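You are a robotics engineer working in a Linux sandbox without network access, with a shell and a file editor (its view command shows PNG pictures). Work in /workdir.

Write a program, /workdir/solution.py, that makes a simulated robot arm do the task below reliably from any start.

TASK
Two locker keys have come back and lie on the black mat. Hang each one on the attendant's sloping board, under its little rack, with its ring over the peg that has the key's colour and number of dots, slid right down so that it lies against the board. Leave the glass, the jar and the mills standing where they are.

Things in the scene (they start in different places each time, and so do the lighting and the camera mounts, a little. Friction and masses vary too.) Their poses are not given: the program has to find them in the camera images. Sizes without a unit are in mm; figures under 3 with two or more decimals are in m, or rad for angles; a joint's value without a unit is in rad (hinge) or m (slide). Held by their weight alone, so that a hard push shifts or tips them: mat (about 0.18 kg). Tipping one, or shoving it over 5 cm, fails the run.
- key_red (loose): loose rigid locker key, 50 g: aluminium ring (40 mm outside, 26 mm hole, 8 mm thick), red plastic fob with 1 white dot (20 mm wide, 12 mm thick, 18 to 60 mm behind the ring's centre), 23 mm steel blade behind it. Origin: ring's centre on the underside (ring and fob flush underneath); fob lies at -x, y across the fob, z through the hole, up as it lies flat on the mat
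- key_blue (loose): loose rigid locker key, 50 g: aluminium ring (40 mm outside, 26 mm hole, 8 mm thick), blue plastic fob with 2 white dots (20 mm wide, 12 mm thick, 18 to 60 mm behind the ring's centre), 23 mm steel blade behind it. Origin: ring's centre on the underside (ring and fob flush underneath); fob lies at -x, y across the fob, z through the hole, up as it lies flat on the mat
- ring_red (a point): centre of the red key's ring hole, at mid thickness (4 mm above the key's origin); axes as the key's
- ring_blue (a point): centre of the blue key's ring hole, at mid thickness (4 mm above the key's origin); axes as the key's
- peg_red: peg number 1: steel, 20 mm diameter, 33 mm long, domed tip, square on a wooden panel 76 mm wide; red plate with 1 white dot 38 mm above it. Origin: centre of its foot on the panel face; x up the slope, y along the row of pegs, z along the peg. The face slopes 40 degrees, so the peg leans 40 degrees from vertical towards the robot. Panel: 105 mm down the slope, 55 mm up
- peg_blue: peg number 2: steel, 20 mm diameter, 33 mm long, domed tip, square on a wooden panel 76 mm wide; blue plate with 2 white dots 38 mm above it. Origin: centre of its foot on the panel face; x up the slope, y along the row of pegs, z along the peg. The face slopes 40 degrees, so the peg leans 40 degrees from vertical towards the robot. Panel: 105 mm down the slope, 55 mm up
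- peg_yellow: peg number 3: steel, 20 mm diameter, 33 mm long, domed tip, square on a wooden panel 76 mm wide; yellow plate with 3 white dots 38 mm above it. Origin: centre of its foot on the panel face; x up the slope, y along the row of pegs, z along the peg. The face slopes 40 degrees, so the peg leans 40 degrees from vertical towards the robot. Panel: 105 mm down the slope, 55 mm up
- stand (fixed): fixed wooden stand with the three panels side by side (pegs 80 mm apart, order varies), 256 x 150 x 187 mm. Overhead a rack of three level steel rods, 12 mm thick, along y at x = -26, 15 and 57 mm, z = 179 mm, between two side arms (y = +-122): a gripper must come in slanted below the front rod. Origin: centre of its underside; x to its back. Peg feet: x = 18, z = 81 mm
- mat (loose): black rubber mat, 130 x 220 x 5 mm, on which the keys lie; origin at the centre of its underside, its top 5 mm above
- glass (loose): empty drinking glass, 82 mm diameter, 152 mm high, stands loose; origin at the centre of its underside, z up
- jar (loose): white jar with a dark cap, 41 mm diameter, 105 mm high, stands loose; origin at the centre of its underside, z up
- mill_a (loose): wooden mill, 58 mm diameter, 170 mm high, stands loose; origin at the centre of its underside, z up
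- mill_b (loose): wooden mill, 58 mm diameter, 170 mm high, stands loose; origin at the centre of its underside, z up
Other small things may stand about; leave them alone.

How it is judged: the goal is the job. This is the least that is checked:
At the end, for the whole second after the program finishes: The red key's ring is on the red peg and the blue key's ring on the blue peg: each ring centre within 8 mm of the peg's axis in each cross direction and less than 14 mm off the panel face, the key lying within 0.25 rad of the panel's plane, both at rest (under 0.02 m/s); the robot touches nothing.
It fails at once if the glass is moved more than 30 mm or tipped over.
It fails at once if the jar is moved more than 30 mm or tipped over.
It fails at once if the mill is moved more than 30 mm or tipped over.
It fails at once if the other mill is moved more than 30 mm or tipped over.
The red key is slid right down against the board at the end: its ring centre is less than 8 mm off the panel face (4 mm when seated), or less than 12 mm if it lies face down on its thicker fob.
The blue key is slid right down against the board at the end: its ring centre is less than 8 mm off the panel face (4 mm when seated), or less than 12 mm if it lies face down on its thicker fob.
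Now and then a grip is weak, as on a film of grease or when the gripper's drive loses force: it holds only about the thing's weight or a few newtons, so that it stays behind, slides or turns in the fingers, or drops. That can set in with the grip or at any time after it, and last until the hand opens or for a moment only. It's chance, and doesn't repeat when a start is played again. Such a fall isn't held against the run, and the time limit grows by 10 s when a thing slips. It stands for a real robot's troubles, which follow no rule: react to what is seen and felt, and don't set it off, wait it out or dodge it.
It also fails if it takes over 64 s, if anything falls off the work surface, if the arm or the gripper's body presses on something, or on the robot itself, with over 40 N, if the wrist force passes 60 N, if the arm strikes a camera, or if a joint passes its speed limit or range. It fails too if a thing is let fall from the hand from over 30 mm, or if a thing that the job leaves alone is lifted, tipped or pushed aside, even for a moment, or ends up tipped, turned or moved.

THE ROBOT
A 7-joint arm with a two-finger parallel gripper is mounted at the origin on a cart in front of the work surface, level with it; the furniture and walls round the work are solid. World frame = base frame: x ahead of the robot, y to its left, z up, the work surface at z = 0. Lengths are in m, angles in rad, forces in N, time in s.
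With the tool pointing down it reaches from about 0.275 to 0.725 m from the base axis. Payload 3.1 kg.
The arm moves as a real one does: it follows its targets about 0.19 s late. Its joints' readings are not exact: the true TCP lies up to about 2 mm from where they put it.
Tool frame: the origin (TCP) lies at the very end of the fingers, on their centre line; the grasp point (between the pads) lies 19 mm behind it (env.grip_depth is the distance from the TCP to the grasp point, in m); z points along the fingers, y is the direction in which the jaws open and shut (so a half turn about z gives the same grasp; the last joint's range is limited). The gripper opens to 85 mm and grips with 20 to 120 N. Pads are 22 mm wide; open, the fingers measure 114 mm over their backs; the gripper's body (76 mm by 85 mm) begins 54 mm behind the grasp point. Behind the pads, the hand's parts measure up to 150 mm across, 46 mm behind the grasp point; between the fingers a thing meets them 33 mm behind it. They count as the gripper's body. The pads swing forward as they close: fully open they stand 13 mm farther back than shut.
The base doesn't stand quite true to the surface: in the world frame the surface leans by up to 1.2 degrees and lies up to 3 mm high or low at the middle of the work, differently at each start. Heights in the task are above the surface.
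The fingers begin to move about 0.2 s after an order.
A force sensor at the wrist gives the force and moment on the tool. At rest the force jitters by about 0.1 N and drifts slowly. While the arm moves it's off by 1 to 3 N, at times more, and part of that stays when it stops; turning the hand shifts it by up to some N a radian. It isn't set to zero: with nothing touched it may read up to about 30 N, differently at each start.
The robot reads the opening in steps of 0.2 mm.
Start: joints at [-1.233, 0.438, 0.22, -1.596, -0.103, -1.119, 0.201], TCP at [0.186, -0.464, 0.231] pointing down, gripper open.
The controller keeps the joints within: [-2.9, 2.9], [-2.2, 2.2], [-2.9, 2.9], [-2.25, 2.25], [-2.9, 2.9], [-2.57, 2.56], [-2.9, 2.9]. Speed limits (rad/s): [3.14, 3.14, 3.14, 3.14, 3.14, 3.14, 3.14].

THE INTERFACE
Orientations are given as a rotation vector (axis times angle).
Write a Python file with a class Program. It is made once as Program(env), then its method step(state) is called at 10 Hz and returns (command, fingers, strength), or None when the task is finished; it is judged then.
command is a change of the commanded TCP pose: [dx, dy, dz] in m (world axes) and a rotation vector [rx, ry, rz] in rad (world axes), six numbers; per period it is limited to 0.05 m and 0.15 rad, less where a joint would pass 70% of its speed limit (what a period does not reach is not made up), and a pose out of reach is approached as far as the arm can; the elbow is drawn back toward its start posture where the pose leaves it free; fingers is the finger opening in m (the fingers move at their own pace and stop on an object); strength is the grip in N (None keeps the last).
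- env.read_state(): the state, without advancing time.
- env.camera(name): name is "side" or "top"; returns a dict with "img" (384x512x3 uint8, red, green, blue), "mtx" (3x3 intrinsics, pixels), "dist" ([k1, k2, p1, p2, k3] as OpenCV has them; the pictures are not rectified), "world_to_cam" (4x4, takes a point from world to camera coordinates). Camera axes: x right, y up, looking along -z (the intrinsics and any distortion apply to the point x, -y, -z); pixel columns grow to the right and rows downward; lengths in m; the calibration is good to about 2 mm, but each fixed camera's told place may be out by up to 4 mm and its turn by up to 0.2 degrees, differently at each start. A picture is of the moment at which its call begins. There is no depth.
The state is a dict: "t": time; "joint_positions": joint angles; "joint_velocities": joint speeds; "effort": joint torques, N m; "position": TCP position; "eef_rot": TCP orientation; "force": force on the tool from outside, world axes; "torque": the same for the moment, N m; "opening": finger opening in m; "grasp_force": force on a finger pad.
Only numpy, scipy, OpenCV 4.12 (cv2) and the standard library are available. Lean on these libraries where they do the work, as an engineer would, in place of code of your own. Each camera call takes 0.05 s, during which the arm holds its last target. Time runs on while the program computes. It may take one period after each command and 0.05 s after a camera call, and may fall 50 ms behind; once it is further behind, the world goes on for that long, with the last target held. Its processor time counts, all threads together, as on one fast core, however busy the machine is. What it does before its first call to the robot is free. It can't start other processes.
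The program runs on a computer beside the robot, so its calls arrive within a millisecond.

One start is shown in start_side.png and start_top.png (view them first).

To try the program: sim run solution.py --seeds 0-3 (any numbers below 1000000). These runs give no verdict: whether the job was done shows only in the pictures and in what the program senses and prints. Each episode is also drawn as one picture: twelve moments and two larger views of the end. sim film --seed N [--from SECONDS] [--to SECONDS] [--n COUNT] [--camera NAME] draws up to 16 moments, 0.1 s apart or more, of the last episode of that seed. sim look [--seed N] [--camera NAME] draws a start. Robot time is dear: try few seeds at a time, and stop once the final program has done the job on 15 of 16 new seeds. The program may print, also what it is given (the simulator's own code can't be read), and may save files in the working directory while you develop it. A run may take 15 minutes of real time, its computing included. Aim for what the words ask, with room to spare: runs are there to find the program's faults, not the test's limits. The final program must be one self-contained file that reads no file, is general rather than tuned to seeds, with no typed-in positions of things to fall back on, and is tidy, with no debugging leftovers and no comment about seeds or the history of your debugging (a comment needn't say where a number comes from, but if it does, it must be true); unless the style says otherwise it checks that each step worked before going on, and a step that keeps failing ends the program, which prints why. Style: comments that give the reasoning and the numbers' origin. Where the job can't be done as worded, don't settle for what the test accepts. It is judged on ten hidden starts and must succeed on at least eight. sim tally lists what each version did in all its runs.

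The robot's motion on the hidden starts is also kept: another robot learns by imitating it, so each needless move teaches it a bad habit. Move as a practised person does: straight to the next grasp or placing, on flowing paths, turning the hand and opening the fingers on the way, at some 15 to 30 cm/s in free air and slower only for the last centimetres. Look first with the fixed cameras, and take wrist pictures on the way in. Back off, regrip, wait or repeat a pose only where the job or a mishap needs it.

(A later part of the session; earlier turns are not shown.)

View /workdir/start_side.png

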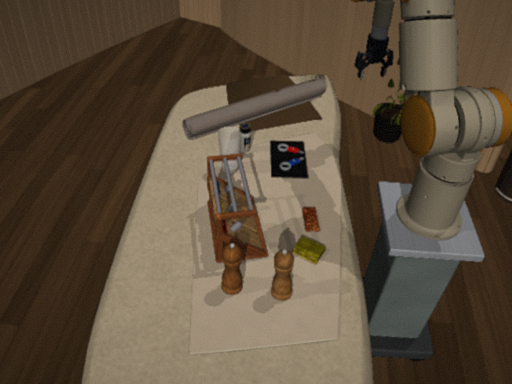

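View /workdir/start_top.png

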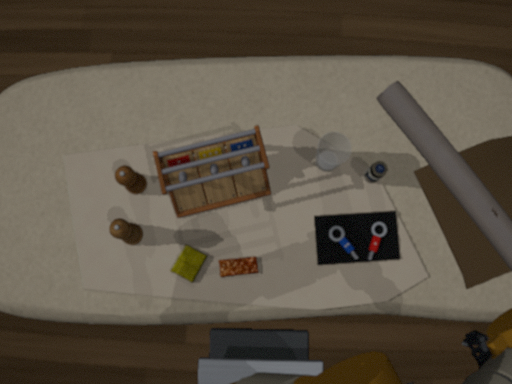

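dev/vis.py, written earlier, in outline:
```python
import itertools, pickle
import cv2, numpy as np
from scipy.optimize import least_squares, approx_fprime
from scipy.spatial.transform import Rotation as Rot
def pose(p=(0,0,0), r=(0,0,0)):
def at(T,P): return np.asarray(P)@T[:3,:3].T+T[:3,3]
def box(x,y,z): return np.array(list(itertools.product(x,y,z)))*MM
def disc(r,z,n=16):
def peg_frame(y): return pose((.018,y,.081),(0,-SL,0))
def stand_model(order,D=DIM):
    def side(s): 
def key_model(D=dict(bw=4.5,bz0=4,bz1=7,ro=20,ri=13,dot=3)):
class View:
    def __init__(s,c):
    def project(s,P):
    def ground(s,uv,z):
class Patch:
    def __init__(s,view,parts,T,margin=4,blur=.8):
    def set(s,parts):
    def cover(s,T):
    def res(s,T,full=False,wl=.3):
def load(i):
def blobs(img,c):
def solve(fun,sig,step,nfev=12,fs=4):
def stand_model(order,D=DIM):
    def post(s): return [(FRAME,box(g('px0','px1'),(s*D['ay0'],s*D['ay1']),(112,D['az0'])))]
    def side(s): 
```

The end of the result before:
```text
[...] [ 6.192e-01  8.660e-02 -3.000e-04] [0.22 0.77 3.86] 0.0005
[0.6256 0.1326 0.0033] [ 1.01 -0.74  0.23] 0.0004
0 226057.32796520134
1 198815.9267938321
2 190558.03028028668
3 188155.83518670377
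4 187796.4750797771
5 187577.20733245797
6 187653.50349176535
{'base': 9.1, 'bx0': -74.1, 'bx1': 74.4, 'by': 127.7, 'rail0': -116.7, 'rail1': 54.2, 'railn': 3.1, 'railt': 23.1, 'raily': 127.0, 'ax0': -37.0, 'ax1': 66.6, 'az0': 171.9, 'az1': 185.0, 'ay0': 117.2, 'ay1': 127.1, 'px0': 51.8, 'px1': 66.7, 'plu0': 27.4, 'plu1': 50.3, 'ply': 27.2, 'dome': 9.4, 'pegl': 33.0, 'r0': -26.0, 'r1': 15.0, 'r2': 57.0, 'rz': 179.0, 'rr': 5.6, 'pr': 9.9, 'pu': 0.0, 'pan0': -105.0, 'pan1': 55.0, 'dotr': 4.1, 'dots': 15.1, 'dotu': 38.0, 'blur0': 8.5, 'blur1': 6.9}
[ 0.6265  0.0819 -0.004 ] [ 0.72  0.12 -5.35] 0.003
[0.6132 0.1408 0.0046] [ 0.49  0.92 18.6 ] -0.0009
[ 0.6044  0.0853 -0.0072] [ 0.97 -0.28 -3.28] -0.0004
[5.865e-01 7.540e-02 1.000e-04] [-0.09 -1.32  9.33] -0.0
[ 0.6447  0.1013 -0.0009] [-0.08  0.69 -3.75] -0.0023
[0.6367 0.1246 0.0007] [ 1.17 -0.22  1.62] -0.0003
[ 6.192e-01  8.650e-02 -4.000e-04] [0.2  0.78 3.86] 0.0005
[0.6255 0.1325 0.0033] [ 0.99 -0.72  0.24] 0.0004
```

```bash
cd /workdir; cat > dev/t3.py <<'E'
import sys,time; sys.path.insert(0,'dev')
from vis import *
fits=pickle.load(open('data/fits.pkl','rb'))
D=dict(bw=4.5,bz0=3,bz1=6,bx=-83,ro=20,ri=13,dot=3,dx=-39,ds=8,f0=-60,f1=-18,fw=10,fz=12,blur0=8.5,blur1=7)
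def km(c,D):
    parts=[(STEEL,box((D['bx'],-60),(-D['bw'],D['bw']),(D['bz0'],D['bz1'])))]
    rims=np.stack([disc(r,z,20) for r in (D['ri'],D['ro']) for z in (0,8)],1)
    parts+=[(ROD,np.vstack([a,b])) for a,b in zip(rims,np.roll(rims,1,0))]
    parts.append((RED,box((D['f0'],D['f1']),(-D['fw'],D['fw']),(0,D['fz']))))
    n=c-RED+1
    for k in range(n): parts.append((WHITE,disc(D['dot'],12,8)+[D['dx']*MM,(k-(n-1)/2)*D['ds']*MM,0]))
    return parts
items=[]
for i in range(8):
    V=load(i); top=V[0]; _,TS,dx=fits[i]
    for c in (RED,BLUE):
        hyp=[]
        for b in blobs(top.img,c):
            P=top.ground(b,.015); m=P.mean(0)
            if np.linalg.norm((m-TS[:3,3])[:2])<.17: continue
            ax=np.linalg.svd(P-m,full_matrices=False)[2][0]
            for s in (1,-1):
                T=pose(r=(0,0,np.arctan2(s*ax[1],s*ax[0]))); T[:3,3]=m-at(T,[-.039,0,.010])
                p=Patch(top,km(c,D),T); hyp.append((np.mean(p.res(T)**2)/p.I.var(0).sum(),T))
        hyp.sort(key=lambda h:h[0]); T0=hyp[0][1]; t=time.time()
        for it in range(2):
            P=[Patch(v,km(c,D),T0,3) for v in V]
            def f(x):
                T=T0@pose(x[:3],(0,0,x[3])); return np.r_[P[0].res(pose((x[4],0,0))@T),P[1].res(pose((-x[4],0,0))@T)]
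            x,o=solve(f,np.array([.02,.02,.01,.3,.004]),np.array([1,1,1,30,1])*MM)
            T0=T0@pose(x[:3],(0,0,x[3]))
        print(i,c,[round(float(h[0]),3) for h in hyp],T0[:3,3].round(4),np.degrees(np.arctan2(T0[1,0],T0[0,0])).round(1),x[4].round(4),dx.round(4),'z in stand',at(np.linalg.inv(TS),T0[:3,3])[2].round(4),round(time.time()-t,2))
        items.append([c,P,T0,np.r_[0,0,0,0,x[4]*1000]])
step=np.array([1,1,1,30,1])*MM
def res(it,x,D):
    c,P,T0,_=it; x=x*step; T=T0@pose(x[:3],(0,0,x[3])); m=km(c,D)
    for k,p in enumerate(P): p.set(m); p.blur=D['blur%d'%k]/10
    return np.r_[P[0].res(pose((x[4],0,0))@T),P[1].res(pose((-x[4],0,0))@T)]/4
free=list(D);N=len(items)
for it in range(8):
    n=len(free); H=np.zeros((n+5*N,)*2); g=np.zeros(n+5*N); cost=0
    for i,I in enumerate(items):
        X=I[3]; r=res(I,X,D); w=1/np.sqrt(1+r*r); cost+=np.sum(np.sqrt(1+r*r)-1)
        J=[(res(I,X,{**D,k:D[k]+.5})-res(I,X,{**D,k:D[k]-.5})) for k in free]+[(res(I,X+e*.5,D)-res(I,X-e*.5,D)) for e in np.eye(5)]
        J=np.array(J).T; idx=np.r_[np.arange(n),n+5*i+np.arange(5)]
        H[np.ix_(idx,idx)]+=J.T@(J*w[:,None]); g[idx]+=J.T@(r*w)
    d=-1.3*np.linalg.solve(H+10*np.eye(len(g)),g)
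    for k,v in zip(free,d): D[k]+=v
    for i in range(N): items[i][3]+=d[n+5*i:n+5*i+5]
    print(it,cost)
print({k:round(float(v),1) for k,v in D.items()})
E
OMP_NUM_THREADS=1 python3 dev/t3.py
```

```text
0 5 [0.01, 0.031] [ 0.4872 -0.2929 -0.0034] 3.5 0.0023 0.0028 z in stand 0.0031 0.11
0 6 [0.012, 0.015, 0.015, 0.029] [ 0.4907 -0.187  -0.0018] 9.1 0.0025 0.0028 z in stand 0.004 0.08
1 5 [0.008, 0.031] [ 0.4783 -0.1766  0.0153] 15.5 -0.0008 -0.0008 z in stand 0.0085 0.11
1 6 [0.015, 0.015, 0.019, 0.029] [ 0.6496 -0.3092 -0.0018] -72.9 0.0047 -0.0008 z in stand -0.0071 0.13
2 5 [0.01, 0.034] [ 0.5091 -0.1762 -0.0079] -16.2 -0.0011 -0.0005 z in stand 0.0025 0.13
2 6 [0.006, 0.016, 0.022, 0.027] [ 0.5131 -0.291   0.0052] -33.4 0.0002 -0.0005 z in stand 0.0166 0.06
3 5 [0.005, 0.029] [ 0.5158 -0.1735  0.0046] 25.5 0.0006 -0.0001 z in stand 0.0058 0.11
3 6 [0.006, 0.015, 0.021, 0.028] [ 0.4957 -0.2792  0.0034] -43.9 0.0006 -0.0001 z in stand 0.0048 0.12
4 5 [0.008, 0.03] [ 0.5207 -0.1889  0.0097] 2.0 -0.0032 -0.0024 z in stand 0.0067 0.09
4 6 [0.008, 0.017, 0.02, 0.029] [ 0.514  -0.3019  0.0099] -9.7 -0.0034 -0.0024 z in stand 0.0056 0.12
5 5 [0.014, 0.03] [ 0.5011 -0.278   0.0008] 14.4 -0.0007 -0.0004 z in stand 0.007 0.1
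5 6 [0.006, 0.016, 0.017, 0.029] [ 0.4852 -0.1576  0.004 ] 30.2 -0.0007 -0.0004 z in stand 0.0087 0.07
6 5 [0.011, 0.027] [ 0.4679 -0.1617  0.0058] 22.0 0.001 0.0004 z in stand 0.0037 0.07
6 6 [0.003, 0.026] [ 0.4813 -0.2727  0.0052] -27.5 0.0012 0.0004 z in stand 0.0027 0.1
7 5 [0.017, 0.032] [ 0.5055 -0.1545  0.0054] -3.0 0.0008 0.0005 z in stand 0.0071 0.11
7 6 [0.013, 0.016, 0.021, 0.03] [ 0.4957 -0.25    0.004 ] -3.1 0.0008 0.0005 z in stand 0.0066 0.07
0 22039.871576364047
1 17693.0948461077
2 17451.275203129022
3 17419.185922142657
4 17359.989546233533
5 17296.697748380757
6 17232.92140839809
7 17134.083085867573
{'bw': 4.9, 'bz0': 3.2, 'bz1': 5.4, 'bx': -84.6, 'ro': 20.2, 'ri': 12.8, 'dot': 4.4, 'dx': -39.2, 'ds': 8.5, 'f0': -58.8, 'f1': -20.2, 'fw': 9.8, 'fz': 10.5, 'blur0': 9.3, 'blur1': 6.2}
```

```bash
cd /workdir; cat > dev/probe.py <<'E'
import sys,time,pickle,collections
exec(open('/workdir/dev/vis.py').read())
DIM.update({'base': 9, 'bx0': -74.5, 'bx1': 74.5, 'by': 128, 'rail0': -117, 'rail1': 54, 'railn': 3, 'railt': 23, 'raily': 127, 'ax0': -37.0, 'ax1': 66.6, 'az0': 172, 'az1': 185.0, 'ay0': 117, 'ay1': 127, 'px0': 52, 'px1': 66.7, 'plu0': 27, 'plu1': 50, 'ply': 27})
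def tr(x,y,z): return pose(np.array([x,y,z])*MM)
DOWN=np.diag([1,-1,-1,1.])
def rv(R): return Rot.from_matrix(R).as_rotvec()
class Program:
    def __init__(s,env):
        s.env=env; s.job=s.run(); s.log=[]; s.pics=[]; s.open=.085; s.tag=''
    def step(s,st):
        s.st=st; s.tcp=pose(st['position'],st['eef_rot'])
        if not s.log:
            s.ref=s.tcp.copy(); s.cmd=s.tcp.copy(); s.q=collections.deque([s.ref]*4,4)
        try: next(s.job)
        except StopIteration:
            pickle.dump((s.log,s.pics,s.info),open('/workdir/data/probe.pkl','wb')); return None
        s.q.append(s.ref); M=np.mean(s.q,0); M[:3,:3]=Rot.from_matrix(np.array(s.q)[:,:3,:3]).mean().as_matrix()
        d=np.r_[M[:3,3]-s.cmd[:3,3],rv(M[:3,:3]@s.cmd[:3,:3].T)]; s.cmd=M
        s.log.append((s.tag,st,M.copy(),s.open))
        return d,s.open,40
    def move(s,T,v,w=1.):
        A=s.ref; dp=T[:3,3]-A[:3,3]; dr=rv(T[:3,:3]@A[:3,:3].T)
        n=int(np.ceil(max(np.linalg.norm(dp)/v,np.linalg.norm(dr)/w,.01)/.1))
        for k in range(1,n+1):
            R=pose(r=dr*k/n)@A; R[:3,3]=A[:3,3]+dp*k/n; s.ref=R; yield
    def wait(s,n):
        for _ in range(n): yield
    def snap(s):
        s.pics.append((s.tag,s.env.read_state(),{n:s.env.camera(n) for n in ('top','side')}))
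    def touch(s,T,v,lim):
        f0=s.st['force'].copy()
        for _ in s.move(T,v):
            if np.linalg.norm(s.st['force']-f0)>lim:
                s.ref=s.cmd.copy(); s.q.extend([s.ref]*4); return
            yield
    def run(s):
        s.snap(); V=[View(s.pics[0][2][n]) for n in ('top','side')]
        order,TS,dx=pickle.load(open('/workdir/data/fits.pkl','rb'))[0]
        TS=pose((.6265,.0819,-.004),Rot.from_euler('xyz',[.72,.12,-5.35],degrees=True).as_rotvec())
        keys={RED:pose((.4872,-.2929,-.0034),(0,0,np.radians(3.5))),BLUE:pose((.4907,-.187,-.0018),(0,0,np.radians(9.1)))}
        s.info=(order,TS,keys)
        for c in (RED,BLUE):
            K=keys[c]; G=lambda z:K@tr(-36,0,z)@DOWN
            s.open=.044; s.tag='go'
            if c==BLUE: yield from s.move(G(70),.25)
            else: yield from s.move(G(60),.25)
            yield from s.move(G(12),.12)
            yield from s.wait(7); s.tag='touch'
            yield from s.touch(G(-12),.01,4)
            s.tag='touched'
            yield from s.wait(4)
            s.tag='close';s.open=0
            yield from s.move(tr(0,0,4)@s.ref,.05)
            yield from s.wait(10); s.snap(); s.tag='lift'
            yield from s.move(G(50),.15)
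            P=TS@peg_frame(.08*(order.index(c)-1)); H=lambda u,n:P@tr(u-36,0,n+2.5)@DOWN
            s.tag='carry'
            yield from s.move(H(-75,55),.25)
            yield from s.move(H(-38,45),.1)
            yield from s.wait(6); s.tag='look1'; s.snap()
            yield from s.move(H(0,42),.1)
            yield from s.wait(6); s.tag='look2'; s.snap(); s.tag='insert'
            yield from s.touch(H(0,-6),.012,5)
            s.tag='in'
            yield from s.wait(4); s.snap(); s.open=.04; s.tag='release'
            yield from s.wait(6)
            yield from s.move(H(-10,40),.12)
            yield from s.move(H(-75,70),.2)
            s.tag='out'; s.snap()
        yield from s.wait(6); s.snap()
E
sim run dev/probe.py --seeds 0; cp data/probe.pkl data/probe0.pkl; cat > dev/plog.py <<'E'
import pickle,numpy as np,sys
from scipy.spatial.transform import Rotation as Rot
np.set_printoptions(precision=1,suppress=True,linewidth=200)
log=pickle.load(open(sys.argv[1],'rb'))[0]
for tag,st,M,o in log:
    e=Rot.from_matrix(Rot.from_rotvec(st['eef_rot']).as_matrix()@M[:3,:3].T).as_rotvec()
    print('%5.2f %-7s'%(st['t'],tag),st['position']*1e3,(st['position']-M[:3,3])*1e3,(e*1e3).round(),'F',st['force'],'M',st['torque']*100,'o %.1f %.0f g %.1f'%(st['opening']*1e3,o*1e3,st['grasp_force']))
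E
python3 dev/plog.py data/probe0.pkl | head -190
```

```text
seed 0: stopped at 4.88 s: the force at the wrist passed 60 N (4.88 s)
  peaks (forces smoothed over 0.04 s; joint_speed as a share of its limit): {'wrist_N': 60.88, 'joint_speed': 0.14}
seed 0 drawn, picture: /workdir/pics/film_11_0.png
1 run
cp: cannot stat 'data/probe.pkl': No such file or directory
Traceback (most recent call last):
  File "/workdir/dev/plog.py", line 4, in <module>
    log=pickle.load(open(sys.argv[1],'rb'))[0]
                    ~~~~^^^^^^^^^^^^^^^^^^
FileNotFoundError: [Errno 2] No such file or directory: 'data/probe0.pkl'
```

View /workdir/pics/film_11_0.png

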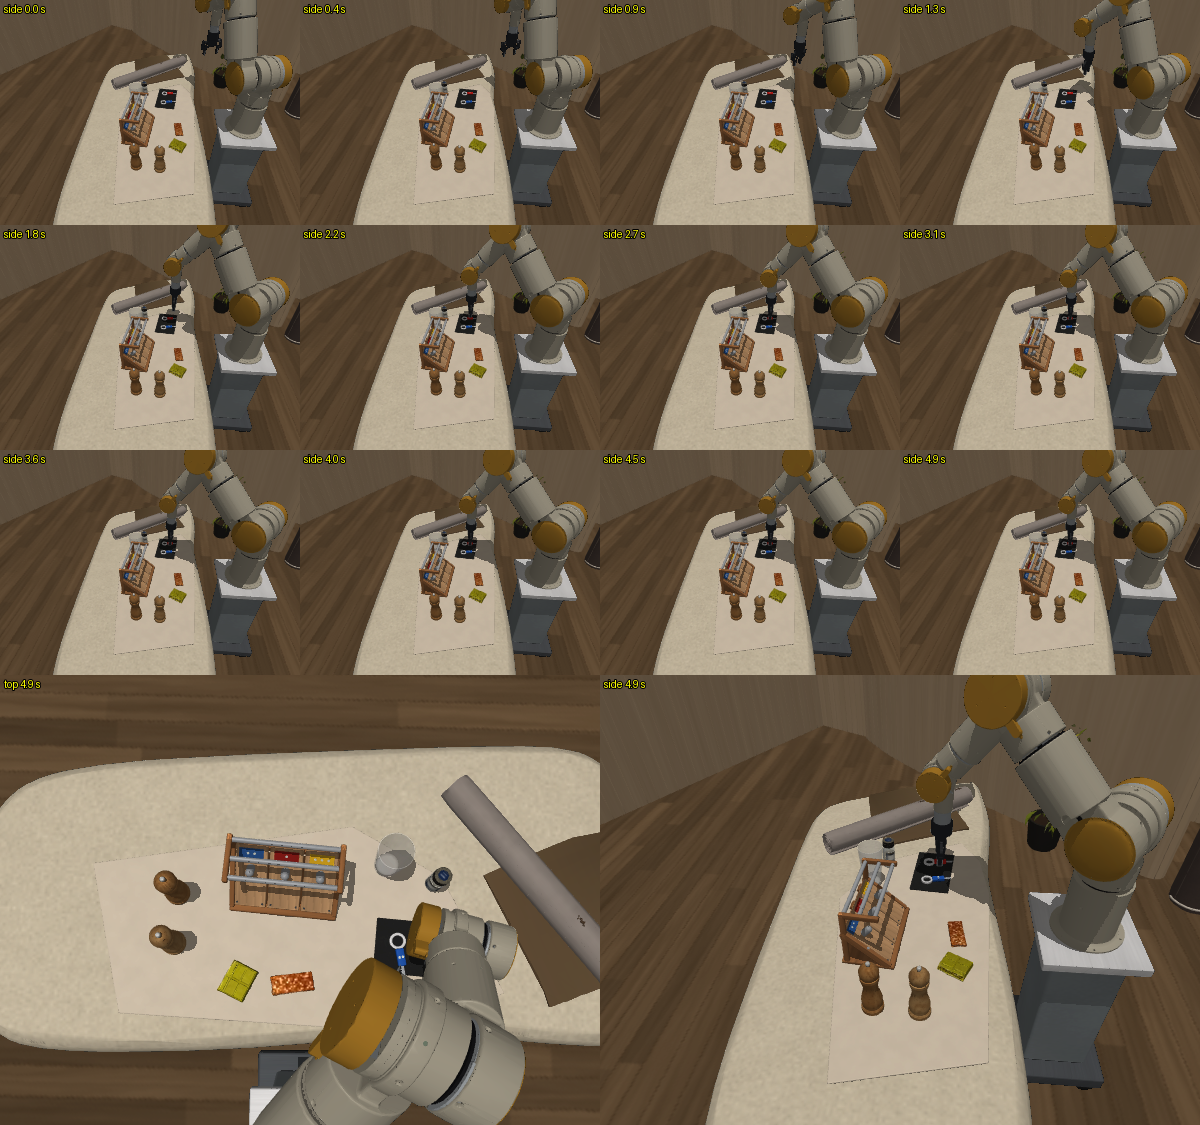

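```bash
cd /workdir; python3 - <<'E'
s=open('dev/probe.py').read()
s=s.replace("        return d,s.open,40","        pickle.dump(s.log[-1],s.f); s.f.flush()\n        return d,s.open,40")
s=s.replace("s.tag=''\n","s.tag=''; s.f=open('/workdir/data/log.pkl','wb'); s.g=open('/workdir/data/pics.pkl','wb')\n",1)
s=s.replace("for n in ('top','side')}))\n","for n in ('top','side')})); pickle.dump(s.pics[-1],s.g); s.g.flush()\n")
s=s.replace("s.ref=s.cmd.copy(); s.q","s.ref=s.cmd@tr(0,0,-v*1000*.35); s.q")
s=s.replace("G(-12),.01,4","G(-12),.005,2").replace("G(12),.12","G(8),.12").replace("H(0,-6),.012,5","H(0,-6),.008,3").replace("tr(0,0,4)@s.ref","tr(0,0,3)@s.ref")
s=s.replace("for c in (RED,BLUE):","for c in (RED,):")
open('dev/probe.py','w').write(s)
s=open('dev/plog.py').read()
s=s.replace("log=pickle.load(open(sys.argv[1],'rb'))[0]","""def items(fn):
    f=open(fn,'rb')
    while 1:
        try: yield pickle.load(f)
        except EOFError: return
log=items(sys.argv[1])""")
open('dev/plog.py','w').write(s)
E
sim run dev/probe.py --seeds 0; cp data/log.pkl data/log0.pkl; cp data/pics.pkl data/pics0.pkl; python3 dev/plog.py data/log0.pkl
```

```text
seed 0: ran (16.3 s)
  peaks (forces smoothed over 0.04 s; joint_speed as a share of its limit): {'wrist_N': 18.84, 'joint_speed': 0.28}
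seed 0 drawn, picture: /workdir/pics/film_12_0.png
1 run
 0.00 go      [ 185.4 -460.   225.8] [-4.4 -2.7  2.8] [  0.   0. -21.] F [  3.2   6.  -10. ] M [18.6 -1.5  4.8] o 85.4 44 g 0.0
 0.20 go      [ 185.2 -460.1  225.9] [-13.5  -8.4   8.5] [  0.   1. -63.] F [  2.5   5.8 -10. ] M [17.2  2.8  5.7] o 85.4 44 g 0.0
 0.30 go      [ 185.9 -460.5  225.7] [-26.1 -16.9  16.8] [  -1.    0. -120.] F [ 1.9  5.3 -9.4] M [13.5  5.5  4.5] o 85.4 44 g 0.0
 0.40 go      [ 191.7 -458.4  222.9] [-38.  -25.9  25.3] [  -4.   -2. -177.] F [ 1.8  5.5 -9.5] M [15.6  4.9  5.4] o 73.1 44 g 0.0
 0.50 go      [ 202.9 -452.5  217.7] [-44.5 -30.9  31.4] [  -6.   -3. -211.] F [ 2.3  5.6 -9.4] M [15.7  4.8  4.3] o 59.1 44 g 0.0
 0.60 go      [ 218. -444.  210.] [-47.1 -33.4  35. ] [  -8.   -5. -226.] F [  1.9   5.6 -10.1] M [15.6  2.9  4.1] o 44.8 44 g 0.0
 0.70 go      [ 235.5 -434.2  202.2] [-47.4 -34.6  38.4] [ -12.   -8. -231.] F [ 1.9  5.9 -9.7] M [18.9  2.6  4.9] o 44.1 44 g 0.0
 0.80 go      [ 253.2 -423.8  192.3] [-47.4 -35.3  39.8] [ -13.  -10. -233.] F [  2.2   6.1 -10.4] M [18.   1.4  3.9] o 44.1 44 g 0.0
 0.90 go      [ 270.7 -412.9  181.1] [-47.7 -35.3  39.9] [ -12.  -11. -233.] F [  2.2   5.5 -10.2] M [17.5  0.4  4.9] o 44.1 44 g 0.0
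 1.00 go      [ 288.4 -401.9  169.8] [-47.7 -35.4  39.8] [ -11.  -11. -234.] F [  2.6   6.1 -10.6] M [16.3  1.6  3.2] o 44.1 44 g 0.0
 1.10 go      [ 306.1 -391.   158.5] [-47.7 -35.4  39.9] [ -10.  -12. -234.] F [  2.6   5.9 -10.3] M [15.6  1.4  3.5] o 44.1 44 g 0.0
 1.20 go      [ 323.8 -380.1  147.3] [-47.7 -35.5  39.9] [  -9.  -13. -234.] F [  3.2   6.6 -10.4] M [13.6  1.2  2.9] o 44.1 44 g 0.0
 1.30 go      [ 341.5 -369.1  136. ] [-47.7 -35.5  39.9] [  -8.  -13. -234.] F [  1.5   5.8 -10.2] M [13.9  1.5  3.2] o 44.1 44 g 0.0
 1.40 go      [ 359.3 -358.1  124.7] [-47.7 -35.5  39.9] [  -6.  -14. -234.] F [  2.4   7.  -10.4] M [14.2  0.7  2.8] o 44.1 44 g 0.0
 1.50 go      [ 376.9 -347.   113.3] [-47.8 -35.4  39.8] [  -5.  -14. -233.] F [ 2.9  6.5 -9.9] M [12.3 -2.2  1.8] o 44.1 44 g 0.0
 1.60 go      [ 392.8 -334.6  101.1] [-45.2 -31.3  38.6] [  -2.  -10. -212.] F [ 2.5  6.5 -9.8] M [11.7 -2.3  0.9] o 44.1 44 g 0.0
 1.70 go      [ 409.4 -322.9   89.1] [-37.5 -25.1  37.5] [  -0.   -9. -170.] F [  2.1   6.1 -10.2] M [14.1  1.1  0.3] o 44.1 44 g 0.0
 1.80 go      [ 426.7 -314.    77.8] [-24.6 -18.9  36.8] [  -1.  -12. -118.] F [  2.4   6.2 -10.2] M [12.2 -7.5 -0.1] o 44.1 44 g 0.0
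 1.90 go      [ 439.  -306.7   66.2] [-12.3 -11.6  35.6] [  0. -13. -63.] F [  3.    5.5 -10.1] M [10.9 -5.2 -0.2] o 44.1 44 g 0.0
 2.00 go      [ 448.2 -300.5   54.8] [-3.1 -5.4 34.6] [  2. -15. -25.] F [  3.    6.1 -10. ] M [15.5 -8.6 -0.5] o 44.1 44 g 0.0
 2.10 go      [ 451.7 -298.4   44.2] [ 0.5 -3.3 31.8] [  2. -15.  -8.] F [ 2.5  6.  -9.7] M [12.4 -5.6 -1.2] o 44.1 44 g 0.0
 2.20 go      [ 451.4 -299.2   33.8] [ 0.1 -4.1 26.6] [  1. -13.  -5.] F [  1.6   5.5 -10. ] M [10.2 -2.3 -0.4] o 44.1 44 g 0.0
 2.30 go      [ 451.5 -299.1   24.5] [ 0.2 -4.  19.9] [  1. -13.  -3.] F [  2.2   6.2 -10. ] M [10.3 -2.5 -1.3] o 44.1 44 g 0.0
 2.40 go      [ 451.7 -299.    17.5] [ 0.5 -3.9 12.9] [  1. -13.  -1.] F [  2.3   5.9 -10.6] M [11.6 -2.8 -0.5] o 44.1 44 g 0.0
 2.50 go      [ 451.9 -299.6   13.2] [ 0.6 -4.5  8.6] [ -1. -12.   1.] F [  2.2   5.6 -10.6] M [10.4 -4.2 -0.5] o 44.1 44 g 0.0
 2.60 go      [ 452.1 -299.9   11.3] [ 0.8 -4.8  6.7] [ -2. -13.   2.] F [  2.3   5.6 -10.2] M [11.1 -4.6 -1.4] o 44.1 44 g 0.0
 2.70 go      [ 452.3 -299.6   10.8] [ 1.1 -4.5  6.2] [ -1. -14.   1.] F [  2.4   5.8 -10.2] M [11.  -4.5 -1.5] o 44.1 44 g 0.0
 2.80 touch   [ 452.4 -299.5   10.7] [ 1.1 -4.4  6.2] [ -1. -14.   0.] F [  2.5   5.7 -10.2] M [11.1 -3.6 -0.6] o 44.1 44 g 0.0
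 2.90 touch   [ 452.3 -299.4   10.5] [ 1.1 -4.3  6.2] [ -1. -14.  -0.] F [  2.5   5.5 -10.1] M [10.6 -3.5  0.3] o 44.1 44 g 0.0
 3.00 touch   [ 452.3 -299.3   10.2] [ 1.  -4.2  6.4] [ -1. -14.  -1.] F [  2.4   5.5 -10. ] M [11.5 -3.9 -1.7] o 44.1 44 g 0.0
 3.10 touch   [ 452.2 -299.2   10. ] [ 1.  -4.1  6.6] [ -0. -14.  -1.] F [  2.6   5.9 -10. ] M [10.5 -4.6 -1.5] o 44.1 44 g 0.0
 3.20 touch   [ 452.2 -299.1    9.7] [ 0.9 -4.   6.8] [ -0. -13.  -1.] F [  2.4   5.5 -10.1] M [10.6 -3.4 -1.2] o 44.1 44 g 0.0
 3.30 touch   [ 452.2 -299.1    9.2] [ 0.9 -4.   6.8] [ -0. -13.  -1.] F [  2.4   5.6 -10. ] M [10.9 -3.3 -0.5] o 44.1 44 g 0.0
 3.40 touch   [ 452.1 -299.     8.7] [ 0.9 -3.9  6.8] [ -0. -13.  -1.] F [ 2.2  5.6 -9.9] M [11.1 -3.2  0.5] o 44.1 44 g 0.0
 3.50 touch   [ 452.1 -299.     8.2] [ 0.9 -3.9  6.8] [  0. -13.  -1.] F [ 2.2  5.9 -9.9] M [11.6 -2.5 -1.3] o 44.1 44 g 0.0
 3.60 touch   [ 452.1 -299.     7.7] [ 0.9 -3.9  6.8] [  0. -13.  -1.] F [  2.    5.8 -10.2] M [11.3 -3.3 -0.1] o 44.1 44 g 0.0
 3.70 touch   [ 452.1 -299.     7.3] [ 0.8 -3.9  6.8] [  0. -13.  -1.] F [  2.1   5.7 -10.1] M [11.3 -2.5 -0.5] o 44.1 44 g 0.0
 3.80 touch   [ 452.1 -299.     6.8] [ 0.8 -3.9  6.8] [  0. -13.  -1.] F [  2.3   5.6 -10. ] M [11.2 -2.7 -1.1] o 44.1 44 g 0.0
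 3.90 touch   [ 452.2 -299.     6.3] [ 0.9 -3.9  6.8] [ -0. -13.  -1.] F [  2.3   5.5 -10.2] M [10.3 -2.8 -1.3] o 44.1 44 g 0.0
 4.00 touch   [ 452.1 -299.     5.8] [ 0.8 -3.9  6.8] [  0. -13.  -1.] F [  1.9   5.9 -10. ] M [12.3 -2.2 -0.6] o 44.1 44 g 0.0
 4.10 touch   [ 452.1 -299.     5.3] [ 0.9 -3.9  6.8] [  0. -13.  -1.] F [  2.2   5.7 -10. ] M [11.8 -3.   0.2] o 44.1 44 g 0.0
 4.20 touch   [ 452.2 -299.     4.8] [ 0.9 -3.9  6.8] [ -0. -13.  -1.] F [ 2.3  5.9 -9.8] M [12.6 -3.3  0.6] o 44.1 44 g 0.0
 4.30 touch   [ 452.1 -299.     4.4] [ 0.9 -3.9  6.8] [ -0. -13.  -1.] F [  2.5   5.8 -10. ] M [10.2 -4.2 -1.5] o 44.1 44 g 0.0
 4.40 touch   [ 452.1 -299.     3.9] [ 0.9 -3.9  6.8] [  0. -13.  -1.] F [  2.1   5.8 -10.1] M [10.4 -3.3 -0.7] o 44.1 44 g 0.0
 4.50 touch   [ 452.1 -299.     3.4] [ 0.9 -3.9  6.8] [ -0. -13.  -1.] F [  2.4   5.7 -10. ] M [10.6 -3.8 -1.1] o 44.1 44 g 0.0
 4.60 touched [ 452.1 -299.     3.1] [ 0.9 -3.9  4.8] [ -0. -13.  -1.] F [ 1.7  7.  -4.6] M [51.5 10.8  0.5] o 44.1 44 g 2.7
 4.70 touched [ 452.1 -299.1    3. ] [ 0.9 -4.   4.7] [ -0. -13.  -1.] F [0.7 8.1 1. ] M [88.8 30.1  2.9] o 44.1 44 g 5.5
 4.80 touched [ 452.2 -299.     3.1] [ 0.9 -3.9  4.8] [ -0. -13.  -1.] F [ 0.8  6.9 -4.5] M [50.6 29.5  3.1] o 44.1 44 g 2.8
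 4.90 touched [ 452.2 -299.     3.2] [ 0.9 -3.9  4.9] [ -0. -14.  -1.] F [ 1.2  6.  -9.1] M [20.6 18.2  1.2] o 44.1 44 g 0.5
 5.00 close   [ 452.8 -299.2    3.6] [ 1.6 -4.1  4.6] [ -0. -15.  -1.] F [  2.1   5.7 -10.1] M [10.8 -1.8 -1.1] o 44.1 0 g 0.0
 5.10 close   [ 453.1 -299.3    3.9] [ 1.8 -4.2  4.1] [ -1. -16.  -1.] F [  2.    5.7 -10.2] M [10.8 -1.8 -0.4] o 44.1 0 g 0.0
 5.20 close   [ 453.3 -299.4    4.2] [ 2.  -4.3  3.7] [ -1. -17.  -1.] F [  2.    5.5 -10.1] M [10.8 -1.5 -0.7] o 44.1 0 g 0.0
 5.30 close   [ 453.  -298.9    4.5] [ 1.7 -3.8  3.2] [  0. -16.  -2.] F [ 2.5 11.7  0.3] M [169.6 -14.3  -0.5] o 30.8 0 g 5.5
 5.40 close   [ 453.4 -297.6    5.3] [ 2.1 -2.5  4. ] [  1. -15.   0.] F [ 2.  10.5 -0.6] M [134.6   5.2   0.8] o 18.8 0 g 41.8
 5.50 close   [ 453.4 -297.6    5.3] [ 2.1 -2.5  4. ] [  2. -15.   0.] F [ 2.5 10.4 -0. ] M [128.1  -5.8  -0.1] o 18.8 0 g 43.1
 5.60 close   [ 453.3 -297.7    5.3] [ 2.1 -2.6  4. ] [  2. -15.  -0.] F [ 3.6  9.4 -4.9] M [101.8 -30.9  -2.7] o 18.8 0 g 40.5
 5.70 close   [ 452.6 -298.5    5.5] [ 1.4 -3.4  4.2] [  1. -14.  -0.] F [  2.6   5.5 -10.3] M [10.6 -7.7 -1.9] o 18.8 0 g 39.1
 5.80 close   [ 451.7 -299.     5.7] [ 0.4 -3.9  4.4] [  1. -13.  -1.] F [  2.3   5.8 -10.5] M [11.1 -2.5 -1.2] o 18.8 0 g 39.0
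 5.90 close   [ 451.8 -298.9    6. ] [ 0.6 -3.8  4.7] [  1. -13.  -1.] F [  2.4   5.7 -10.5] M [ 9.8 -3.6 -0.2] o 18.8 0 g 39.0
 6.00 close   [ 452.  -298.9    6.3] [ 0.7 -3.8  5. ] [  0. -13.  -1.] F [  2.6   5.9 -10.5] M [11.6 -3.2 -1.9] o 18.8 0 g 39.0
 6.10 lift    [ 452.  -299.     6.5] [ 0.8 -3.9  2.3] [  0. -13.  -1.] F [  2.4   6.1 -10.6] M [10.8 -2.6 -1.6] o 18.8 0 g 39.0
 6.30 lift    [ 452.2 -299.     6.9] [ 0.9 -3.9 -2.9] [ -0. -13.  -1.] F [  2.4   5.7 -10.6] M [10.6 -3.9 -1. ] o 18.8 0 g 39.0
 6.40 lift    [ 451.3 -298.4    6.9] [  0.   -3.3 -11.4] [  2. -11.  -1.] F [  2.5   5.5 -10.7] M [10.  -4.1 -1.4] o 18.8 0 g 39.0
 6.50 lift    [ 450.  -297.8    9.1] [ -1.2  -2.7 -20.5] [ 3. -8. -1.] F [  1.6   5.8 -11.4] M [11.7 -1.1 -2. ] o 18.8 0 g 39.0
 6.60 carry   [ 450.5 -298.7   16.6] [ -1.9  -9.6 -21.5] [1. 2. 1.] F [  2.2   5.3 -11. ] M [10.9 -3.7 -1.3] o 18.8 0 g 39.0
 6.70 carry   [ 450.9 -299.6   27. ] [ -3.7 -22.6 -17. ] [-2. 21.  5.] F [  3.    5.3 -10.1] M [ 8.2 -2.4  0.1] o 18.8 0 g 39.0
 6.80 carry   [ 455.1 -299.1   38. ] [ -2.9 -40.2  -8.9] [-5. 41.  8.] F [  3.6   4.4 -10.5] M [  2.4 -14.8  -0.1] o 18.8 0 g 39.0
 6.90 carry   [ 455.  -290.3   45.5] [ -7.5 -55.5  -1.6] [-2. 74. 17.] F [ 1.1  4.4 -8.9] M [ 1.8  8.5 -1. ] o 18.8 0 g 39.0
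 7.00 carry   [ 458.8 -274.1   49.6] [ -8.2 -63.5   2.3] [ 1. 92. 25.] F [  2.5   5.5 -10.1] M [8.1 3.  0.4] o 18.8 0 g 39.0
 7.10 carry   [ 462.6 -255.4   52.3] [ -8.8 -68.9   4.8] [ -0. 101.  27.] F [ 2.6  5.4 -9.7] M [5.6 8.6 0.9] o 18.8 0 g 39.0
 7.20 carry   [ 466.9 -232.4   53.3] [ -9.1 -70.    5.5] [ -0. 106.  29.] F [  1.9   5.6 -10.3] M [11.3 13.9  1.5] o 18.8 0 g 39.0
 7.30 carry   [ 471.4 -208.3   53.7] [ -9.  -70.1   5.8] [ -0. 107.  30.] F [  2.3   5.5 -10.8] M [10.3 18.9  2. ] o 18.8 0 g 39.0
 7.40 carry   [ 476.  -184.2   54. ] [ -8.9 -70.    5.9] [ -0. 107.  30.] F [ 2.1  5.9 -9.6] M [10.  26.   3.5] o 18.8 0 g 39.0
 7.50 carry   [ 480.6 -159.8   54.3] [ -8.8 -69.8   5.9] [  0. 107.  30.] F [  2.2   5.9 -10.3] M [10.8 30.7  4.1] o 18.8 0 g 39.0
 7.60 carry   [ 485.2 -135.4   54.4] [ -8.7 -69.5   5.9] [  1. 107.  30.] F [  2.4   5.8 -11.1] M [10.6 36.7  5.3] o 18.8 0 g 39.0
 7.70 carry   [ 489.9 -110.9   55. ] [ -8.5 -69.1   6.2] [  1. 107.  30.] F [  1.9   6.2 -11.8] M [11.8 46.8  6.2] o 18.8 0 g 39.0
 7.80 carry   [496.3 -86.6  58. ] [ -6.5 -68.9   9. ] [  1. 101.  30.] F [ 2.8  6.1 -9.9] M [ 8.9 46.   5.8] o 18.8 0 g 39.0
 7.90 carry   [501.2 -61.8  58.8] [ -6.1 -68.3   9.6] [  3. 100.  31.] F [ 2.4  6.5 -9.9] M [10.4 54.8  7.9] o 18.8 0 g 39.0
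 8.00 carry   [505.7 -37.   58.8] [ -6.1 -67.6   9.4] [  4. 100.  31.] F [  1.6   5.5 -10.6] M [10.9 62.3  9.5] o 18.8 0 g 39.0
 8.10 carry   [510.1 -12.4  58.9] [ -6.2 -67.1   9.3] [  6. 101.  31.] F [  2.5   5.7 -10.3] M [11.  65.5  9.4] o 18.8 0 g 39.0
 8.20 carry   [514.5  12.1  59. ] [ -7.3 -60.5   8.2] [ 7. 90. 28.] F [  1.5   6.2 -10.3] M [11.  71.5 10.2] o 18.8 0 g 39.0
 8.30 carry   [518.   36.4  58.7] [-10.4 -47.8   5.9] [ 7. 71. 24.] F [  3.9   6.1 -10.5] M [15.3 68.2 15. ] o 18.8 0 g 39.0
 8.40 carry   [518.7  56.9  57.4] [-17.3 -32.7   1.5] [ 6. 52. 19.] F [  1.8   5.9 -10.4] M [15.2 86.2 14.6] o 18.8 0 g 39.1
 8.50 carry   [524.   73.4  58.6] [-20.7 -15.3  -1.3] [ 5. 23. 14.] F [  2.3   6.7 -11. ] M [16.1 84.7 16.3] o 18.8 0 g 39.1
 8.60 carry   [530.4  84.   60.9] [-20.8  -4.1  -2.1] [ 5.  4. 11.] F [  1.9   6.1 -11.8] M [17.4 94.7 16.2] o 18.8 0 g 39.1
 8.70 carry   [540.   87.3  65.7] [-15.5  -0.4   0.8] [  4. -13.   7.] F [  2.8   6.1 -10.2] M [16.6 82.9 17.5] o 18.8 0 g 39.1
 8.80 carry   [547.2  85.5  68.2] [-10.4  -2.    2.3] [  2. -15.   0.] F [  3.1   6.  -10.9] M [12.7 85.2 14.5] o 18.8 0 g 39.1
 8.90 carry   [552.3  83.3  69.8] [-5.3 -4.2  3.9] [  2. -15.  -7.] F [  2.5   5.2 -11. ] M [11.8 87.7 11.1] o 18.8 0 g 39.1
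 9.00 carry   [555.9  82.9  70.9] [-1.7 -4.5  4.9] [  1. -14.  -5.] F [  2.6   5.5 -10.4] M [12.7 85.2 13.4] o 18.8 0 g 39.1
 9.10 carry   [557.5  83.   71.3] [-0.1 -4.4  5.3] [ -0. -14.  -4.] F [  2.3   5.7 -10.9] M [12.8 86.1 12.6] o 18.8 0 g 39.1
 9.20 look1   [557.8  83.2  71.2] [-1.8 -4.   3.8] [ -1. -13.  -3.] F [  2.4   5.6 -10.8] M [13.  87.1 13.4] o 18.8 0 g 39.1
 9.40 look1   [558.1  83.5  71.2] [-5.3 -3.4  1.1] [ -1. -13.  -2.] F [  2.4   5.7 -10.8] M [13.1 87.6 14.1] o 18.8 0 g 39.1
 9.50 look1   [559.   83.5  71.7] [-10.3  -2.8  -2.5] [ -1. -12.  -2.] F [  2.2   5.8 -11.1] M [12.9 89.6 13.8] o 18.8 0 g 39.1
 9.60 look1   [561.6  83.1  73.6] [-15.4  -2.4  -6.2] [ -1. -12.  -2.] F [  2.6   5.4 -10.4] M [13.2 89.2 13.1] o 18.8 0 g 39.1
 9.70 look1   [565.9  82.5  76.3] [-16.9  -2.4  -7.5] [ -1. -12.  -2.] F [  2.4   5.8 -11.2] M [13.5 89.8 13.2] o 18.8 0 g 39.1
 9.80 look1   [572.   81.8  80.4] [-14.6  -2.7  -6.3] [ -1. -12.  -3.] F [  2.5   5.9 -10.7] M [13.6 86.8 13.2] o 18.8 0 g 39.1
 9.90 look1   [578.8  81.1  85.2] [-9.8 -3.2 -2.8] [ -1. -13.  -3.] F [  2.2   6.  -10.8] M [12.8 85.7 13.8] o 18.8 0 g 39.1
10.00 look1   [583.9  80.8  89.2] [-4.7 -3.5  1.1] [ -2. -13.  -1.] F [  2.6   6.1 -11.1] M [12.6 86.4 13.2] o 18.8 0 g 39.1
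10.10 look1   [587.3  80.6  92.1] [-1.2 -3.6  4.1] [ -2. -14.  -1.] F [  3.    5.9 -10.4] M [12.5 85.2 13.2] o 18.8 0 g 39.1
10.20 look1   [589.   80.7  93.9] [ 0.5 -3.6  5.9] [ -1. -15.  -1.] F [  2.5   5.8 -10.8] M [13.7 86.  13.7] o 18.8 0 g 39.1
10.30 insert  [589.2  80.7  93.9] [ 0.5 -3.6  6. ] [ -1. -14.  -1.] F [  2.5   5.5 -10.8] M [13.3 88.6 12.5] o 18.8 0 g 39.1
10.50 insert  [589.2  80.5  93.4] [ 0.3 -3.8  5.9] [ -1. -13.  -1.] F [  2.5   5.9 -10.6] M [12.8 87.3 14.3] o 18.8 0 g 39.1
10.60 insert  [589.3  80.4  93.4] [-0.  -3.8  6.3] [ -1. -13.  -1.] F [  2.7   5.8 -10.6] M [12.9 86.6 12.7] o 18.8 0 g 39.1
10.70 insert  [589.4  80.4  93. ] [-0.5 -3.8  6.5] [ -1. -12.  -1.] F [  2.8   5.8 -10.6] M [12.7 87.1 13. ] o 18.8 0 g 39.1
10.80 insert  [589.3  80.3  92.4] [-1.1 -3.9  6.5] [ -1. -11.  -1.] F [  2.3   5.7 -10.7] M [12.7 85.3 14. ] o 18.8 0 g 39.1
10.90 insert  [589.6  80.4  91.7] [-1.3 -3.7  6.4] [ -1. -10.  -1.] F [  2.7   5.9 -10.6] M [14.1 86.  13.3] o 18.8 0 g 39.1
11.00 insert  [589.8  80.4  90.9] [-1.5 -3.6  6.2] [-1. -9. -1.] F [  2.7   5.9 -11. ] M [12.9 86.7 13.7] o 18.8 0 g 39.1
11.10 insert  [590.7  80.3  90.6] [-1.2 -3.7  6.6] [ -1. -11.  -1.] F [  2.5   5.4 -10.9] M [12.5 87.4 13.3] o 18.8 0 g 39.1
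11.20 insert  [591.4  80.2  90.2] [-1.  -3.8  6.8] [ -1. -12.  -1.] F [  2.2   5.9 -11. ] M [13.2 88.5 13.2] o 18.8 0 g 39.1
11.30 insert  [592.1  80.2  89.7] [-0.8 -3.8  6.9] [ -1. -12.  -1.] F [  2.1   5.6 -10.8] M [13.1 88.1 13.6] o 18.8 0 g 39.1
11.40 insert  [592.7  80.2  89.2] [-0.8 -3.8  7. ] [ -1. -13.  -1.] F [  2.3   5.7 -10.7] M [13.6 87.3 13.5] o 18.8 0 g 39.1
11.50 insert  [593.2  80.2  88.7] [-0.7 -3.6  7.1] [ -1. -13.  -1.] F [  2.3   5.8 -11.2] M [13.7 87.9 12.9] o 18.8 0 g 39.1
11.60 insert  [593.8  80.3  88.1] [-0.7 -3.5  7.1] [ -1. -13.  -1.] F [  2.3   5.9 -10.7] M [13.6 87.1 12.5] o 18.8 0 g 39.1
11.70 insert  [594.3  80.5  87.5] [-0.7 -3.3  7.1] [ -1. -13.  -1.] F [  2.5   5.7 -10.7] M [13.4 87.6 14. ] o 18.8 0 g 39.1
11.80 insert  [594.7  80.7  86.9] [-0.7 -3.1  7.1] [ -1. -13.  -0.] F [  2.7   5.8 -10.7] M [12.6 87.5 14.1] o 18.8 0 g 39.1
11.90 insert  [595.3  80.9  86.3] [-0.7 -2.8  7.2] [ -1. -13.   0.] F [  2.9   5.6 -10.9] M [13.4 87.1 13.7] o 18.8 0 g 39.1
12.00 insert  [595.7  81.1  85.7] [-0.8 -2.5  7.2] [ -1. -13.   1.] F [  2.7   5.6 -10.9] M [13.4 86.4 13.2] o 18.8 0 g 39.1
12.10 insert  [596.2  81.3  85.1] [-0.8 -2.3  7.2] [ -1. -13.   1.] F [  2.5   5.7 -10.8] M [12.5 86.7 13.5] o 18.8 0 g 39.1
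12.20 insert  [596.7  81.6  84.5] [-0.8 -2.   7.2] [ -1. -13.   2.] F [  2.6   5.7 -10.7] M [13.1 87.  13.9] o 18.8 0 g 39.1
12.30 insert  [597.3  81.4  83.9] [-0.8 -2.2  7.3] [ -1. -13.   1.] F [  2.3   6.1 -10.9] M [14.  87.  14.3] o 18.8 0 g 39.1
12.40 insert  [597.9  80.4  83.4] [-0.7 -3.1  7.3] [ -2. -13.   0.] F [  2.    6.2 -10.6] M [18.1 87.5 18.7] o 18.8 0 g 39.1
12.50 in      [598.5  80.3  82.8] [ 1.8 -3.3  4.6] [ -2. -13.   0.] F [ 1.5  8.7 -9.8] M [52.2 89.8 58.4] o 18.8 0 g 39.3
12.60 in      [599.   80.4  82.3] [ 2.3 -3.3  4.1] [ -2. -13.   1.] F [ 1.  10.5 -9.2] M [76.8 88.2 89. ] o 18.8 0 g 39.4
12.70 in      [599.   80.5  82.3] [ 2.3 -3.2  4.1] [ -1. -13.  -0.] F [  0.9  10.2 -10. ] M [74.8 98.7 86.2] o 18.8 0 g 39.4
12.80 in      [599.1  80.3  82.4] [ 2.3 -3.3  4.2] [ -1. -13.  -0.] F [  0.4  12.2 -10.7] M [ 99.9 118.6 116.3] o 18.8 0 g 39.4
12.90 release [599.1  80.2  82.5] [ 2.4 -3.4  4.3] [ -1. -13.  -0.] F [ -0.3  13.2 -10.8] M [116.1 131.6 134.7] o 18.8 40 g 39.5
13.10 release [599.3  80.1  82.6] [ 2.5 -3.5  4.4] [ -0. -13.  -1.] F [ -1.2  14.1 -10.9] M [130.1 143.5 148.7] o 18.8 40 g 39.6
13.20 release [599.3  80.1  82.7] [ 2.5 -3.5  4.5] [ -0. -13.  -1.] F [ -1.4  14.4 -10.8] M [134.2 149.2 154.9] o 18.8 40 g 39.7
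13.30 release [600.   76.6  84.1] [ 3.3 -7.   5.9] [ -1. -16.  -8.] F [  2.9   4.  -10. ] M [ 2.8 76.   5.8] o 32.1 40 g 0.0
13.40 release [599.5  77.1  83.9] [ 2.8 -6.6  5.7] [ -1. -15.  -7.] F [  2.4   6.  -10.3] M [13.1 81.3 14. ] o 39.9 40 g 0.0
13.50 release [598.5  77.6  83.4] [ 1.8 -6.   5.2] [ -1. -14.  -5.] F [  2.3   6.2 -10.4] M [14.4 80.8 14.8] o 39.9 40 g 0.0
13.60 release [598.1  78.6  83.3] [ 3.1 -5.2  4.8] [ -1. -13.  -4.] F [  2.5   5.7 -10.3] M [11.9 79.4 12.6] o 39.9 40 g 0.0
13.70 release [597.8  79.1  83.3] [ 6.5 -5.   4.4] [ -1. -13.  -2.] F [  2.8   5.6 -10.3] M [12.2 78.5 12.6] o 39.9 40 g 0.0
13.80 release [596.5  79.2  83. ] [13.2 -5.7  4.7] [ -2. -12.  -2.] F [  2.7   5.5 -10. ] M [13.  78.5 14.6] o 39.9 40 g 0.0
13.90 release [593.7  79.2  82.4] [22.6 -6.8  6.1] [ -4. -11.  -1.] F [  2.3   5.8 -10.5] M [12.5 82.1 16. ] o 39.9 40 g 0.0
14.00 release [589.4  78.8  83.9] [33.  -8.7 10.8] [ -6. -14.   0.] F [ 3.3  6.2 -9.8] M [13.1 75.6 14.3] o 39.9 40 g 0.0
14.10 release [580.7  79.2  83.8] [ 41.5 -10.   15.4] [ -5. -15.  -2.] F [ 2.8  5.8 -9.1] M [10.4 76.4 12.2] o 39.9 40 g 0.0
14.20 out     [568.3  81.5  81.3] [42.  -8.9 16.4] [ -3. -15.  -1.] F [  2.8   6.1 -10.3] M [13.6 78.5 13.5] o 39.9 40 g 0.0
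14.40 out     [543.6  84.1  74.9] [25.9 -7.1 12.3] [ -4. -12.  -0.] F [  2.6   5.  -10.5] M [11.2 83.2 11.4] o 39.9 40 g 0.0
14.50 out     [537.   85.6  73.7] [23.6 -6.1 12.3] [ -2. -17.  -1.] F [ 3.3  6.4 -9.6] M [14.2 75.7 15.5] o 39.9 40 g 0.0
14.60 out     [526.3  86.5  70.1] [12.9 -5.1  8.7] [ -1. -13.  -1.] F [  2.1   6.  -10.5] M [11.9 84.8 12.5] o 39.9 40 g 0.0
14.70 out     [519.1  87.4  68.3] [ 5.7 -4.3  6.9] [ -1. -13.  -1.] F [  2.1   5.8 -10.6] M [13.3 84.6 12.6] o 39.9 40 g 0.0
14.80 out     [516.4  88.   68.1] [ 3.  -3.7  6.7] [ -0. -14.  -1.] F [  2.4   5.7 -10.2] M [12.4 81.7 11.9] o 39.9 40 g 0.0
```

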